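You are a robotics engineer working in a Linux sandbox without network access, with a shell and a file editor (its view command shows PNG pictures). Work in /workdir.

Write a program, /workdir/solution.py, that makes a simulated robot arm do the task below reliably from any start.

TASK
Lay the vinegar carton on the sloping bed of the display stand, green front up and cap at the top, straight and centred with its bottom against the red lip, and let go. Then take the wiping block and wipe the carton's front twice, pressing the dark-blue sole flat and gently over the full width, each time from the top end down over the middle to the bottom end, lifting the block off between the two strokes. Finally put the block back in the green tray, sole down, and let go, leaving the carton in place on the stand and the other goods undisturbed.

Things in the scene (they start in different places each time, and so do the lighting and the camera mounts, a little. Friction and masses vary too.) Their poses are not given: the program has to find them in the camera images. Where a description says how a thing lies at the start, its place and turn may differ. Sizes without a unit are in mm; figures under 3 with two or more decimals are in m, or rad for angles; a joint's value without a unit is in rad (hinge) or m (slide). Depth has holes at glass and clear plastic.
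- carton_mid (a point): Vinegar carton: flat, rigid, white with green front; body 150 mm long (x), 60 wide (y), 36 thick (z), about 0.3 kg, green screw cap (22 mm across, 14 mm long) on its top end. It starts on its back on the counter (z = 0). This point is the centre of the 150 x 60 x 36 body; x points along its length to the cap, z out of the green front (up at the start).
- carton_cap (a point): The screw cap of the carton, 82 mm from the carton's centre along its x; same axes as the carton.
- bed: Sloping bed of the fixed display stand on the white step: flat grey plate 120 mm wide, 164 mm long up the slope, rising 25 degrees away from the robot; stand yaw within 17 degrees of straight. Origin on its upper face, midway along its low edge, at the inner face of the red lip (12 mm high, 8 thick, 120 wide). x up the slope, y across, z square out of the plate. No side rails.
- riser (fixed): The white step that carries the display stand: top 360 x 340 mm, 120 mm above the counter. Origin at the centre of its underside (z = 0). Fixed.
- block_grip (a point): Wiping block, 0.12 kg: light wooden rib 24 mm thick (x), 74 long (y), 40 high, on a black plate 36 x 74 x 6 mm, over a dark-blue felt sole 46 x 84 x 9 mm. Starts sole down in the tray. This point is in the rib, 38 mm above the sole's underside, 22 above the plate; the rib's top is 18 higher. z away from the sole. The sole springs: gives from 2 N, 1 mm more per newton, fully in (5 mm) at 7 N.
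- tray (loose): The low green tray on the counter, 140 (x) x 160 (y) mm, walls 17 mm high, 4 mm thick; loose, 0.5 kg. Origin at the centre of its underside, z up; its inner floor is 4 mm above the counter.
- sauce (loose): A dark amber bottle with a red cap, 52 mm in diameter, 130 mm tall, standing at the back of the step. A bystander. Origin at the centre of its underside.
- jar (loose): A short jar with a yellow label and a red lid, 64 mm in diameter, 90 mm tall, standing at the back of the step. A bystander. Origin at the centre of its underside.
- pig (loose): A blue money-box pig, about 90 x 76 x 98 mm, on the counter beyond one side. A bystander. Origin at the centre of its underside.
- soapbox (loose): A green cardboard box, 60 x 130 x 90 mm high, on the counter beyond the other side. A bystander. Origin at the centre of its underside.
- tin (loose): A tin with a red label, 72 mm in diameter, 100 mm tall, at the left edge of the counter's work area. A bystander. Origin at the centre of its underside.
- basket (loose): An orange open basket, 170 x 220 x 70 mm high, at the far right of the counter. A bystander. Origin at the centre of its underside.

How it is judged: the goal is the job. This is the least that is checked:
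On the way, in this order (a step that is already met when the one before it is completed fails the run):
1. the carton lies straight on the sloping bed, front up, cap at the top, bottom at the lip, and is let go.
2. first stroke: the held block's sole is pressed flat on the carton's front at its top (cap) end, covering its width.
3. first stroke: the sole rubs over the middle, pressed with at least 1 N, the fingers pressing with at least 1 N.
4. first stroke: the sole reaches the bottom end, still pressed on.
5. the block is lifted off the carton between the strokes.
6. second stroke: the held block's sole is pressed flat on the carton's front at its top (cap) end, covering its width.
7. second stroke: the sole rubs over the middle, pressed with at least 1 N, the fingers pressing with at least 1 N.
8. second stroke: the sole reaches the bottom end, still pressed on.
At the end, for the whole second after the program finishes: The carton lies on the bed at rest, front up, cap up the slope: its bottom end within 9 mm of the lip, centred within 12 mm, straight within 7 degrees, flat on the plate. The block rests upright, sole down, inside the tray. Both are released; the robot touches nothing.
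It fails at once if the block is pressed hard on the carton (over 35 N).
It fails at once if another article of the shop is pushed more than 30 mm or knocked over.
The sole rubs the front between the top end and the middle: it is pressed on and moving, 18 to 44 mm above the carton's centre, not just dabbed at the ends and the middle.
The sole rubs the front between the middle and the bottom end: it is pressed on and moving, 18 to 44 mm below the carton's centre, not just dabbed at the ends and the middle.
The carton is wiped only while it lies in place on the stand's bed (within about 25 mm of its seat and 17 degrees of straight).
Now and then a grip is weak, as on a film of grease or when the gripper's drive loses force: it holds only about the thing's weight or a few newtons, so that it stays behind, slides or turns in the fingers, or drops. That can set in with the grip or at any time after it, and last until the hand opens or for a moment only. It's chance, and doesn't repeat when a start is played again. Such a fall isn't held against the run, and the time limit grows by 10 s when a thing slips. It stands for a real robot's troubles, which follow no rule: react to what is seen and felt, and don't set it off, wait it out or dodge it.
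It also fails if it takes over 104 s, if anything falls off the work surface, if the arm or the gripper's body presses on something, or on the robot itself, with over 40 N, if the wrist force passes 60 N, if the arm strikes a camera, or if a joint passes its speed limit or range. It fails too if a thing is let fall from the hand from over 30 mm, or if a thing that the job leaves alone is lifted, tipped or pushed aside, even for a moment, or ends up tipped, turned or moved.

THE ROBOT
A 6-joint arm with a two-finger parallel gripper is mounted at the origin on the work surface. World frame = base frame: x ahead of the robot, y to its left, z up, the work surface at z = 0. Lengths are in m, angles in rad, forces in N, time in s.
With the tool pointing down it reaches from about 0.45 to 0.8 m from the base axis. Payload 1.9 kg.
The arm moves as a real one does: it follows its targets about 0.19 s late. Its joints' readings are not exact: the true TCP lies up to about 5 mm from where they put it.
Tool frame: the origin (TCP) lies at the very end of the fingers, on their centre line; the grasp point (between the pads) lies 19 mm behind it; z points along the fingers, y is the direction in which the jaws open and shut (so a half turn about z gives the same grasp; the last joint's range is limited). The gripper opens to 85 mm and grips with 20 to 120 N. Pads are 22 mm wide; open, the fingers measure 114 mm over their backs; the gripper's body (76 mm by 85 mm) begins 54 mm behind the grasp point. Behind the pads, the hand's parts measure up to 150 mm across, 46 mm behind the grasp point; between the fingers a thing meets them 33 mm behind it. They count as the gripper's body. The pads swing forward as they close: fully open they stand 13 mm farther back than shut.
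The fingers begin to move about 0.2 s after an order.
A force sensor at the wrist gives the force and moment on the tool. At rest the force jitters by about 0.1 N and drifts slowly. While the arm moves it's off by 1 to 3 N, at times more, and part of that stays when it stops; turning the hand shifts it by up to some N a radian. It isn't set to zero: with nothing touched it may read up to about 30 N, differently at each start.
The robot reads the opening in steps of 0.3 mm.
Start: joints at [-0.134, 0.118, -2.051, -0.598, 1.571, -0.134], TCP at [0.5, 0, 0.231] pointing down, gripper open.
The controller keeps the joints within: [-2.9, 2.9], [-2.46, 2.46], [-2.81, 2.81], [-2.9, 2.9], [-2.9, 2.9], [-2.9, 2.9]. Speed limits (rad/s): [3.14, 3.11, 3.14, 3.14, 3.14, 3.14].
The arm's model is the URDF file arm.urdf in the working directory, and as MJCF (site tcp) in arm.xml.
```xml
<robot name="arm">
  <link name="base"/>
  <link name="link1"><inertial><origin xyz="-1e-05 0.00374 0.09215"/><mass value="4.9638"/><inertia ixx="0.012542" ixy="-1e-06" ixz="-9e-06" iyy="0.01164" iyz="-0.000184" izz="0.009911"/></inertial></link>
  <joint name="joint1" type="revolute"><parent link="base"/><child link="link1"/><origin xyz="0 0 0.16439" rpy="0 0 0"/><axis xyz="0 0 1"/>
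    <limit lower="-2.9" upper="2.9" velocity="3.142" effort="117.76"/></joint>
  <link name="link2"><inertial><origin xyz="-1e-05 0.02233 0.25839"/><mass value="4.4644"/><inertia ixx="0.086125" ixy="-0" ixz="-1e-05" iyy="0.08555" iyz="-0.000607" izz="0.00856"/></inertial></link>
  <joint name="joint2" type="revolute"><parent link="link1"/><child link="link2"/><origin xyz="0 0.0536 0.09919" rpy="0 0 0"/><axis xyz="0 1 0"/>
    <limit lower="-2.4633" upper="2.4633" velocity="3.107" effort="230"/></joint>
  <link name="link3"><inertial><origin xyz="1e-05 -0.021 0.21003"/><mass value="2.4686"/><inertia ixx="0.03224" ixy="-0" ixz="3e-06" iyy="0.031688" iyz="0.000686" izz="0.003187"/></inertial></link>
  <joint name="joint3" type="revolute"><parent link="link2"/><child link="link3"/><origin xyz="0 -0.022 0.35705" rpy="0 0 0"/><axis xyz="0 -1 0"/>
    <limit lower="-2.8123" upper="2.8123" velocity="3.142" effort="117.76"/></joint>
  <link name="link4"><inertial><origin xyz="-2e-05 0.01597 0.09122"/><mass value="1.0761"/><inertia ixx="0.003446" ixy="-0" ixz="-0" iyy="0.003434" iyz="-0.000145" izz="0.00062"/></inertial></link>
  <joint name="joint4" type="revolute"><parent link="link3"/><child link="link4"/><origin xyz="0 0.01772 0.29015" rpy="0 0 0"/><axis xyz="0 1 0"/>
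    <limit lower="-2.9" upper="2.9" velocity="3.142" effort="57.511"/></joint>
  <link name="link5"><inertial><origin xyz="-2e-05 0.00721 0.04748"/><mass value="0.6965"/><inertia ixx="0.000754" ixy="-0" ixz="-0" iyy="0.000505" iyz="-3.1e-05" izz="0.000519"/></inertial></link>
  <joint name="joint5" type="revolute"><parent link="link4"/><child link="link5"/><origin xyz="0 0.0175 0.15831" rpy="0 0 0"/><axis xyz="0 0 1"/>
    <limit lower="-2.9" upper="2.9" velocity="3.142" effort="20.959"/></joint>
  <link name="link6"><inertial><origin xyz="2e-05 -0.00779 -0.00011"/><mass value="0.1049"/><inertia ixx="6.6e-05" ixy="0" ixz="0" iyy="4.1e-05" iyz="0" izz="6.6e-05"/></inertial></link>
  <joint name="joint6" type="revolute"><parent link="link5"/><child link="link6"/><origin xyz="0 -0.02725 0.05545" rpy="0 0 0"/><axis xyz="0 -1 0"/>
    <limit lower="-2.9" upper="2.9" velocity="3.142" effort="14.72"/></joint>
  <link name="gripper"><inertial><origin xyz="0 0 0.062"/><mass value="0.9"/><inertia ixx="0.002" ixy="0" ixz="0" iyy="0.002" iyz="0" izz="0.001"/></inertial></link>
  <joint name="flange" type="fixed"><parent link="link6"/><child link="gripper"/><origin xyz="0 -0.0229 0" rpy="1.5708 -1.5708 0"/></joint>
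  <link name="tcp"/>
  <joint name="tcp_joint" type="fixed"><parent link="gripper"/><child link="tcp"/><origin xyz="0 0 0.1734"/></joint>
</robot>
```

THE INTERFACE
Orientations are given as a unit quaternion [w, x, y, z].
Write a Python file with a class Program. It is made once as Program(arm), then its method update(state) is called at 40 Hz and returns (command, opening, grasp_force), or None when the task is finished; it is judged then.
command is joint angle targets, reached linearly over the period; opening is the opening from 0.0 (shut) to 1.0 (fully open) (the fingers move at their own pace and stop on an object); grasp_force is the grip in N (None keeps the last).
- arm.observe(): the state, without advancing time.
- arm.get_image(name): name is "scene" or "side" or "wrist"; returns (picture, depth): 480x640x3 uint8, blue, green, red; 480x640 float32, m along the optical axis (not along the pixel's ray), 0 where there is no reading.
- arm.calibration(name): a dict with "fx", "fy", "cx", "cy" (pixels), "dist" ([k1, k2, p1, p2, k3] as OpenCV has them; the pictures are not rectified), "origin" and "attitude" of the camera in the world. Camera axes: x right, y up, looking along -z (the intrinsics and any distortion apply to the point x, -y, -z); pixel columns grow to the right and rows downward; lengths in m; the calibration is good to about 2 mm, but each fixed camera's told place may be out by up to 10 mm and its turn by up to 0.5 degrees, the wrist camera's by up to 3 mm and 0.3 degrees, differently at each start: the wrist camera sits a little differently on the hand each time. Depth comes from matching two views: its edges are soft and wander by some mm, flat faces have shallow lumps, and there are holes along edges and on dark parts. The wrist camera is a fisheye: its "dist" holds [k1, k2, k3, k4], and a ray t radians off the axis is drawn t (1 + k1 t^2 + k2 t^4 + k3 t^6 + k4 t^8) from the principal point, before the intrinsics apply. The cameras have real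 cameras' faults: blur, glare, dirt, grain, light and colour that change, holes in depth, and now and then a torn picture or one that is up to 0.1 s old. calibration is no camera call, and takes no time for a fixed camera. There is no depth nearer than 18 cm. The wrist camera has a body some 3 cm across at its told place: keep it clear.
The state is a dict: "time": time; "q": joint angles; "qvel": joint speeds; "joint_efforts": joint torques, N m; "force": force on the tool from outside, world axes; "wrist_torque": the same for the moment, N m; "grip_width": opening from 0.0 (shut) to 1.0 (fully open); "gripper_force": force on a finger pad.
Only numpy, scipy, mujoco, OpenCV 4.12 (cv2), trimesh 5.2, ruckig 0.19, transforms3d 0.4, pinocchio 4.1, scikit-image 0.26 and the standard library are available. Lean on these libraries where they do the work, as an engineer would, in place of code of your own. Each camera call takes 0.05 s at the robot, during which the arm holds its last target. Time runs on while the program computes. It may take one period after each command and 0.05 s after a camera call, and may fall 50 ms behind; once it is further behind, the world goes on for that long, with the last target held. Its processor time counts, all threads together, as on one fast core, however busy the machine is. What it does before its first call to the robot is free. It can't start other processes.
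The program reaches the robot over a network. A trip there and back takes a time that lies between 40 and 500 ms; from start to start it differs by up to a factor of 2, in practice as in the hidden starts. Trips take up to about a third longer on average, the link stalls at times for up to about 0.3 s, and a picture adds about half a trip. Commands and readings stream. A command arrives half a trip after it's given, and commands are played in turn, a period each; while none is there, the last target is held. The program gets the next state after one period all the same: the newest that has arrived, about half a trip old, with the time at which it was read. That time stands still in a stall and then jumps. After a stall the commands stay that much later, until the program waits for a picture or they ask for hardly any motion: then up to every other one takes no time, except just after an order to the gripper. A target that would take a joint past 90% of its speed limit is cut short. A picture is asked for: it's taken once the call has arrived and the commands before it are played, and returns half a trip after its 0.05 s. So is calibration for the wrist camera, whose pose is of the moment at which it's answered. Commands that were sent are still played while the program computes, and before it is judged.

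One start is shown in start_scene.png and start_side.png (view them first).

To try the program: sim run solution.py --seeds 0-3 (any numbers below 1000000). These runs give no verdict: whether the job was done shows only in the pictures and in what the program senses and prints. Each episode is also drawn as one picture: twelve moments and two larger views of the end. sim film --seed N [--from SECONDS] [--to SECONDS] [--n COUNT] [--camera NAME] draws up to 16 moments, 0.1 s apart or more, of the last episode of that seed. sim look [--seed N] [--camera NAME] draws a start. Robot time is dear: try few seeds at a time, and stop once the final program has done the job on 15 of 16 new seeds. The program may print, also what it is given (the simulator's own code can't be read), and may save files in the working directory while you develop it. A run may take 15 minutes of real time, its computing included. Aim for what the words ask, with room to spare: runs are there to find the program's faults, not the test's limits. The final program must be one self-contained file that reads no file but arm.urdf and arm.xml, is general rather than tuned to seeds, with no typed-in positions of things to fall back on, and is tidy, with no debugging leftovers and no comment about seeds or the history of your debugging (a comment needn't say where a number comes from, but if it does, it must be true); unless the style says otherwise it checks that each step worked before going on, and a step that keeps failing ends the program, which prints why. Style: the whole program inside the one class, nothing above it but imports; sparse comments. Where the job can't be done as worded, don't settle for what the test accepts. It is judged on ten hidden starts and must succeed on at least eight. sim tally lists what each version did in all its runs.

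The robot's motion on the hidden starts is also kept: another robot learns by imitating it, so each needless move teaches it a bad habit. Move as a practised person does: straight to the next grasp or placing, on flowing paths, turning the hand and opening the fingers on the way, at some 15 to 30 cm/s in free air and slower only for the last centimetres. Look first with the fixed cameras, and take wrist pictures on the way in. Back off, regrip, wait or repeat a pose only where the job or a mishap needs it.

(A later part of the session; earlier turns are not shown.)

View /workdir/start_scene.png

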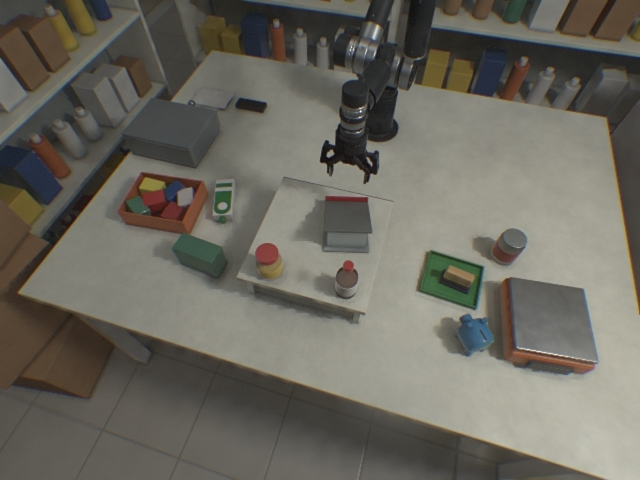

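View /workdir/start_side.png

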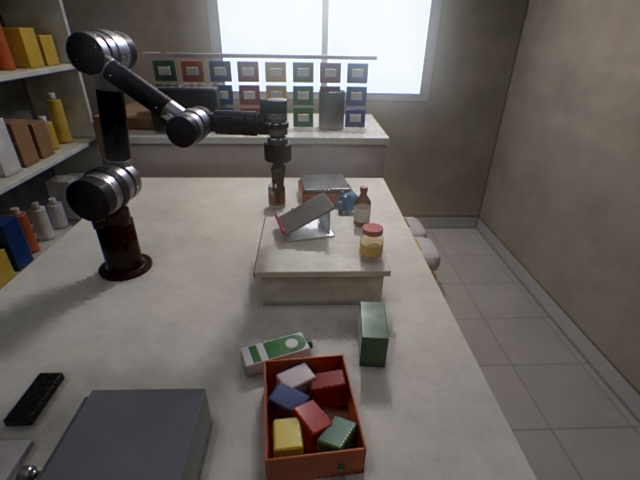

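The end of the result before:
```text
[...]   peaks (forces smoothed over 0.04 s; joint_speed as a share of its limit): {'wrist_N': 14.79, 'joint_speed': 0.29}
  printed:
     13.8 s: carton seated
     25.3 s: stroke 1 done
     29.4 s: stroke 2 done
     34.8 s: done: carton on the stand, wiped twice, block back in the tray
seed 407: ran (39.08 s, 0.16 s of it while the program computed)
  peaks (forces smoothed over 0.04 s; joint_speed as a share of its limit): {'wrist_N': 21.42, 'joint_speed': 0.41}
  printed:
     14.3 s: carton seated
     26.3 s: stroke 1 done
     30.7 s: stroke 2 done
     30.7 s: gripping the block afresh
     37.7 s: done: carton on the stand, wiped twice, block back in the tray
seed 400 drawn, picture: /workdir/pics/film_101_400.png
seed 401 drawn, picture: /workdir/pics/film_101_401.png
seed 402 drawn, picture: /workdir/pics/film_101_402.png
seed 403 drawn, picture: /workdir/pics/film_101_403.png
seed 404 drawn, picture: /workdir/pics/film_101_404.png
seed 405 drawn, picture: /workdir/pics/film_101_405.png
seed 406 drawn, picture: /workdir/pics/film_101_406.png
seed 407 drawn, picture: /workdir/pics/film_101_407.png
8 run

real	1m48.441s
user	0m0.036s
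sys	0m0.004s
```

```bash
cd /workdir && sim run solution.py --seeds 408-415
```

View /workdir/pics/film_101_407.png

```text
seed 408: ran (33.31 s, 0.06 s of it while the program computed)
  peaks (forces smoothed over 0.04 s; joint_speed as a share of its limit): {'wrist_N': 10.69, 'joint_speed': 0.37}
  printed:
     11.7 s: carton seated
     22.8 s: stroke 1 done
     26.9 s: stroke 2 done
     31.9 s: done: carton on the stand, wiped twice, block back in the tray
seed 409: ran (37.12 s, 0.28 s of it while the program computed)
  peaks (forces smoothed over 0.04 s; joint_speed as a share of its limit): {'wrist_N': 10.67, 'joint_speed': 0.31}
  printed:
     14.7 s: carton seated
     26.5 s: stroke 1 done
     30.5 s: stroke 2 done
     35.8 s: done: carton on the stand, wiped twice, block back in the tray
seed 410: ran (34.88 s)
  peaks (forces smoothed over 0.04 s; joint_speed as a share of its limit): {'wrist_N': 12.15, 'joint_speed': 0.33}
  printed:
     12.5 s: carton seated
     24.4 s: stroke 1 done
     28.4 s: stroke 2 done
     33.5 s: done: carton on the stand, wiped twice, block back in the tray
seed 411: ran (38.14 s, 0.05 s of it while the program computed)
  peaks (forces smoothed over 0.04 s; joint_speed as a share of its limit): {'wrist_N': 13.14, 'joint_speed': 0.34}
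  printed:
      4.9 s: weak grip on the carton, putting it back
      5.5 s: the carton slipped out
     17.1 s: carton seated
     27.8 s: stroke 1 done
     31.9 s: stroke 2 done
     36.8 s: done: carton on the stand, wiped twice, block back in the tray
seed 412: ran (35.81 s, 0.19 s of it while the program computed)
  peaks (forces smoothed over 0.04 s; joint_speed as a share of its limit): {'wrist_N': 12.11, 'joint_speed': 0.29}
  printed:
     12.6 s: carton seated
     24.7 s: stroke 1 done
     28.8 s: stroke 2 done
     34.5 s: done: carton on the stand, wiped twice, block back in the tray
seed 413: ran (37.35 s, 0.05 s of it while the program computed)
  peaks (forces smoothed over 0.04 s; joint_speed as a share of its limit): {'wrist_N': 14.2, 'joint_speed': 0.44}
  printed:
     15.8 s: carton seated
     26.9 s: stroke 1 done
     31.1 s: stroke 2 done
     36.0 s: done: carton on the stand, wiped twice, block back in the tray
seed 414: ran (41.48 s, 0.06 s of it while the program computed)
  peaks (forces smoothed over 0.04 s; joint_speed as a share of its limit): {'wrist_N': 11.84, 'joint_speed': 0.37}
  printed:
      5.2 s: weak grip on the carton, putting it back
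      5.8 s: the carton slipped out
     17.9 s: carton seated
     30.3 s: stroke 1 done
     34.6 s: stroke 2 done
     40.1 s: done: carton on the stand, wiped twice, block back in the tray
seed 415: ran (33.71 s, 0.34 s of it while the program computed)
  peaks (forces smoothed over 0.04 s; joint_speed as a share of its limit): {'wrist_N': 11.62, 'joint_speed': 0.38}
  printed:
     11.6 s: carton seated
     23.4 s: stroke 1 done
     27.3 s: stroke 2 done
     32.4 s: done: carton on the stand, wiped twice, block back in the tray
seed 408 drawn, picture: /workdir/pics/film_109_408.png
seed 409 drawn, picture: /workdir/pics/film_109_409.png
seed 410 drawn, picture: /workdir/pics/film_109_410.png
seed 411 drawn, picture: /workdir/pics/film_109_411.png
seed 412 drawn, picture: /workdir/pics/film_109_412.png
seed 413 drawn, picture: /workdir/pics/film_109_413.png
seed 414 drawn, picture: /workdir/pics/film_109_414.png
seed 415 drawn, picture: /workdir/pics/film_109_415.png
8 run
```

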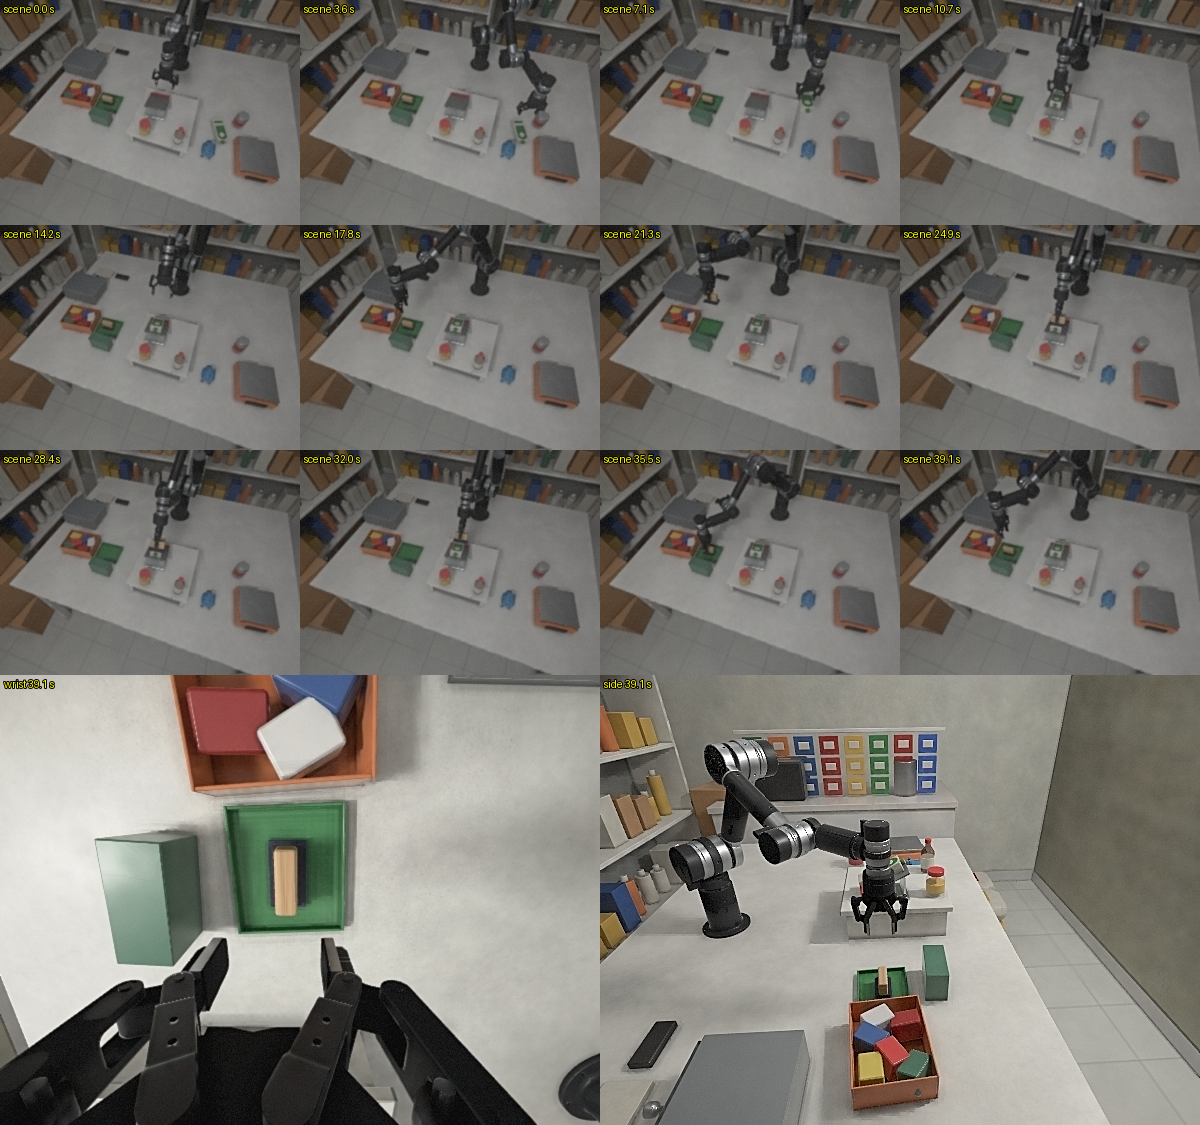

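```bash
cd /workdir && python3 - <<'E'
import cv2, glob, numpy as np
fs=sorted(glob.glob('pics/film_10[19]_4*.png'))
rows=[]
for f in fs:
    im=cv2.imread(f)
    a=im[40:200,40:300]; b=im[490:650,940:1200]
    w=cv2.resize(im[675:,:600],(213,160))
    t=np.hstack([a,b,w]); cv2.putText(t,f[-7:-4],(2,14),0,.5,(0,255,255),1); rows.append(t)
cv2.imwrite('dev/ends.png',np.hstack([np.vstack(rows[:8]),np.vstack(rows[8:])]))
E
sim film --seed 411 --from 4.0 --to 6.4 --n 12 --camera wrist; sim film --seed 414 --from 4.3 --to 6.7 --n 12 --camera wrist; sim film --seed 407 --from 22 --to 33 --n 16 --camera side; sim tally | tail -30; md5sum solution.py
```

View /workdir/dev/ends.png

```text
picture: /workdir/pics/part_2_411.png
picture: /workdir/pics/part_3_414.png
picture: /workdir/pics/part_4_407.png
versions 1-6: 68 runs
version 7, dev/f_c2.py: 1 runs, on seeds 21; peak wrist force 14 N, highest fall 193 mm, largest shift of a thing to be left alone 0 mm
version 8, dev/f_c3.py: 1 runs, on seeds 22; peak wrist force 12 N, highest fall 38 mm, largest shift of a thing to be left alone 0 mm
version 9, dev/f_b2.py: 1 runs, on seeds 24; peak wrist force 10 N, highest fall 117 mm, largest shift of a thing to be left alone 0 mm
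version 10, dev/f_b1.py: 1 runs, on seeds 23; peak wrist force 13 N, highest fall 45 mm, largest shift of a thing to be left alone 0 mm
version 11, dev/f_b3.py: 1 runs, on seeds 25; peak wrist force 14 N, highest fall 74 mm, largest shift of a thing to be left alone 0 mm
version 12, dev/f_w3.py: 1 runs, on seeds 28; peak wrist force 14 N, highest fall 0 mm, largest shift of a thing to be left alone 0 mm
version 13, dev/f_w2.py: 1 runs, on seeds 27; peak wrist force 13 N, highest fall 0 mm, largest shift of a thing to be left alone 0 mm
version 14, dev/f_c1.py: 1 runs, on seeds 29; peak wrist force 11 N, highest fall 0 mm, largest shift of a thing to be left alone 0 mm
version 15, dev/f_w1.py: 1 runs, on seeds 26; peak wrist force 13 N, highest fall 1 mm, largest shift of a thing to be left alone 0 mm
version 16, solution.py: 8 runs, on seeds 200-207; peak wrist force 15 N, highest fall 1 mm, largest shift of a thing to be left alone 0 mm
version 17, solution.py: 8 runs, on seeds 300-307; peak wrist force 58 N, highest fall 1 mm, largest shift of a thing to be left alone 0 mm
version 18, solution.py as it stands: 16 runs, on seeds 400-415; peak wrist force 21 N, highest fall 2 mm, largest shift of a thing to be left alone 0 mm
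15a9a1347c14e8376dfa971bcbd97c43  solution.py
```

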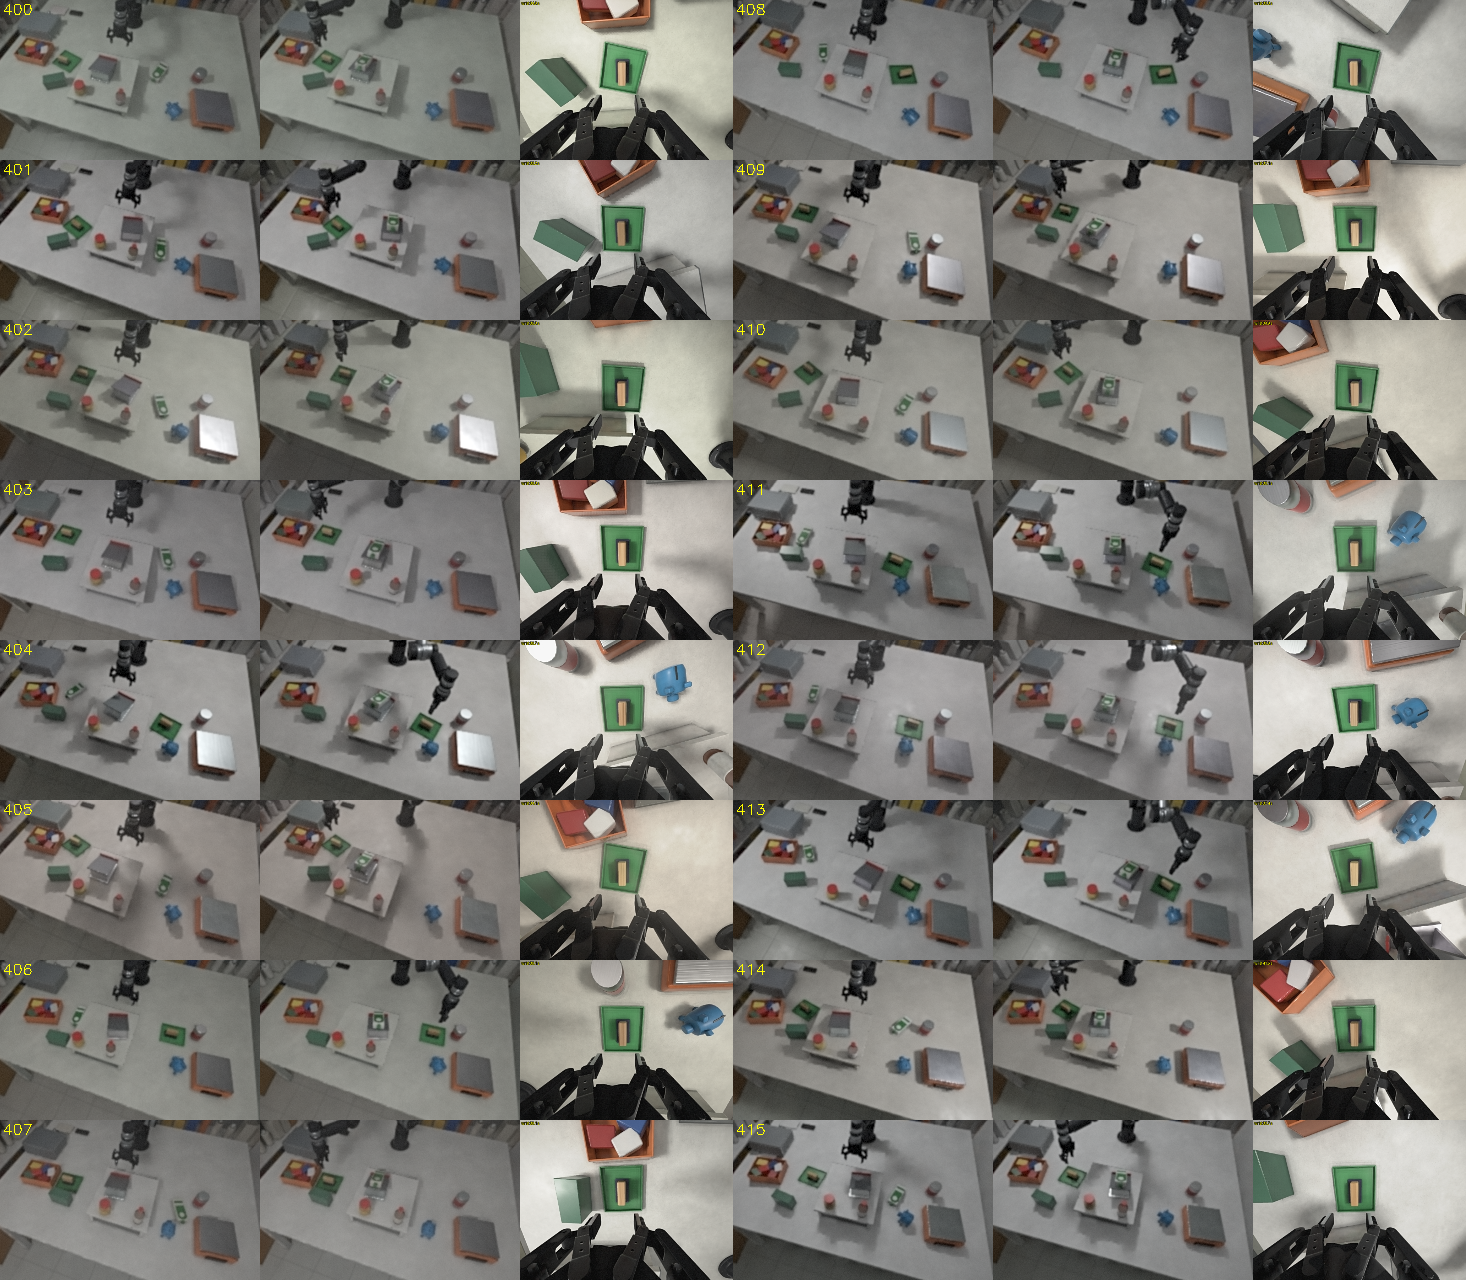

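View /workdir/pics/part_4_407.png

View /workdir/pics/part_2_411.png

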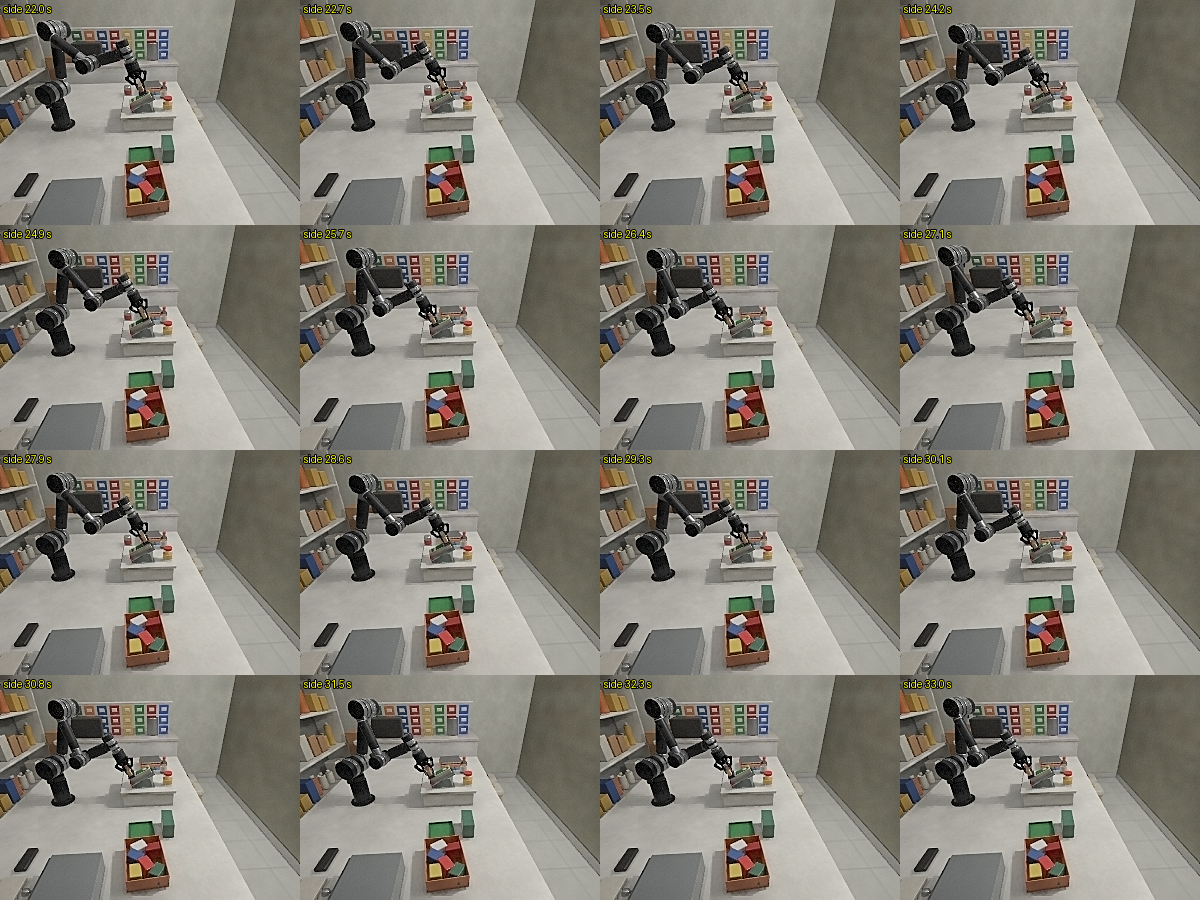

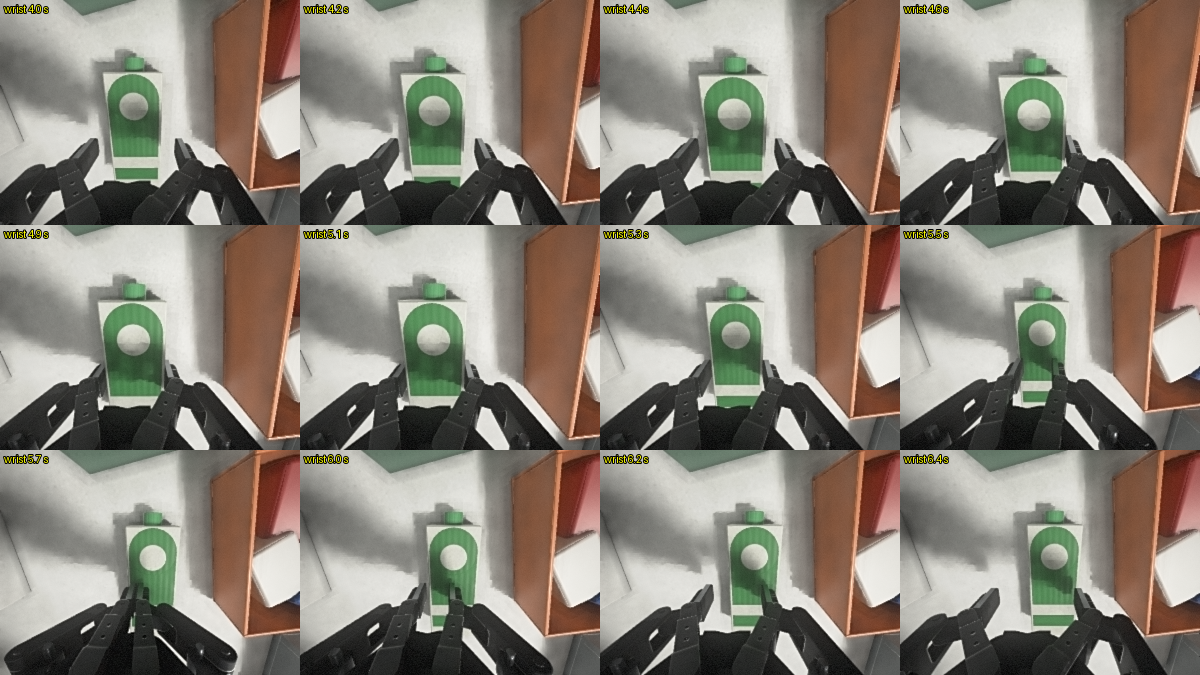

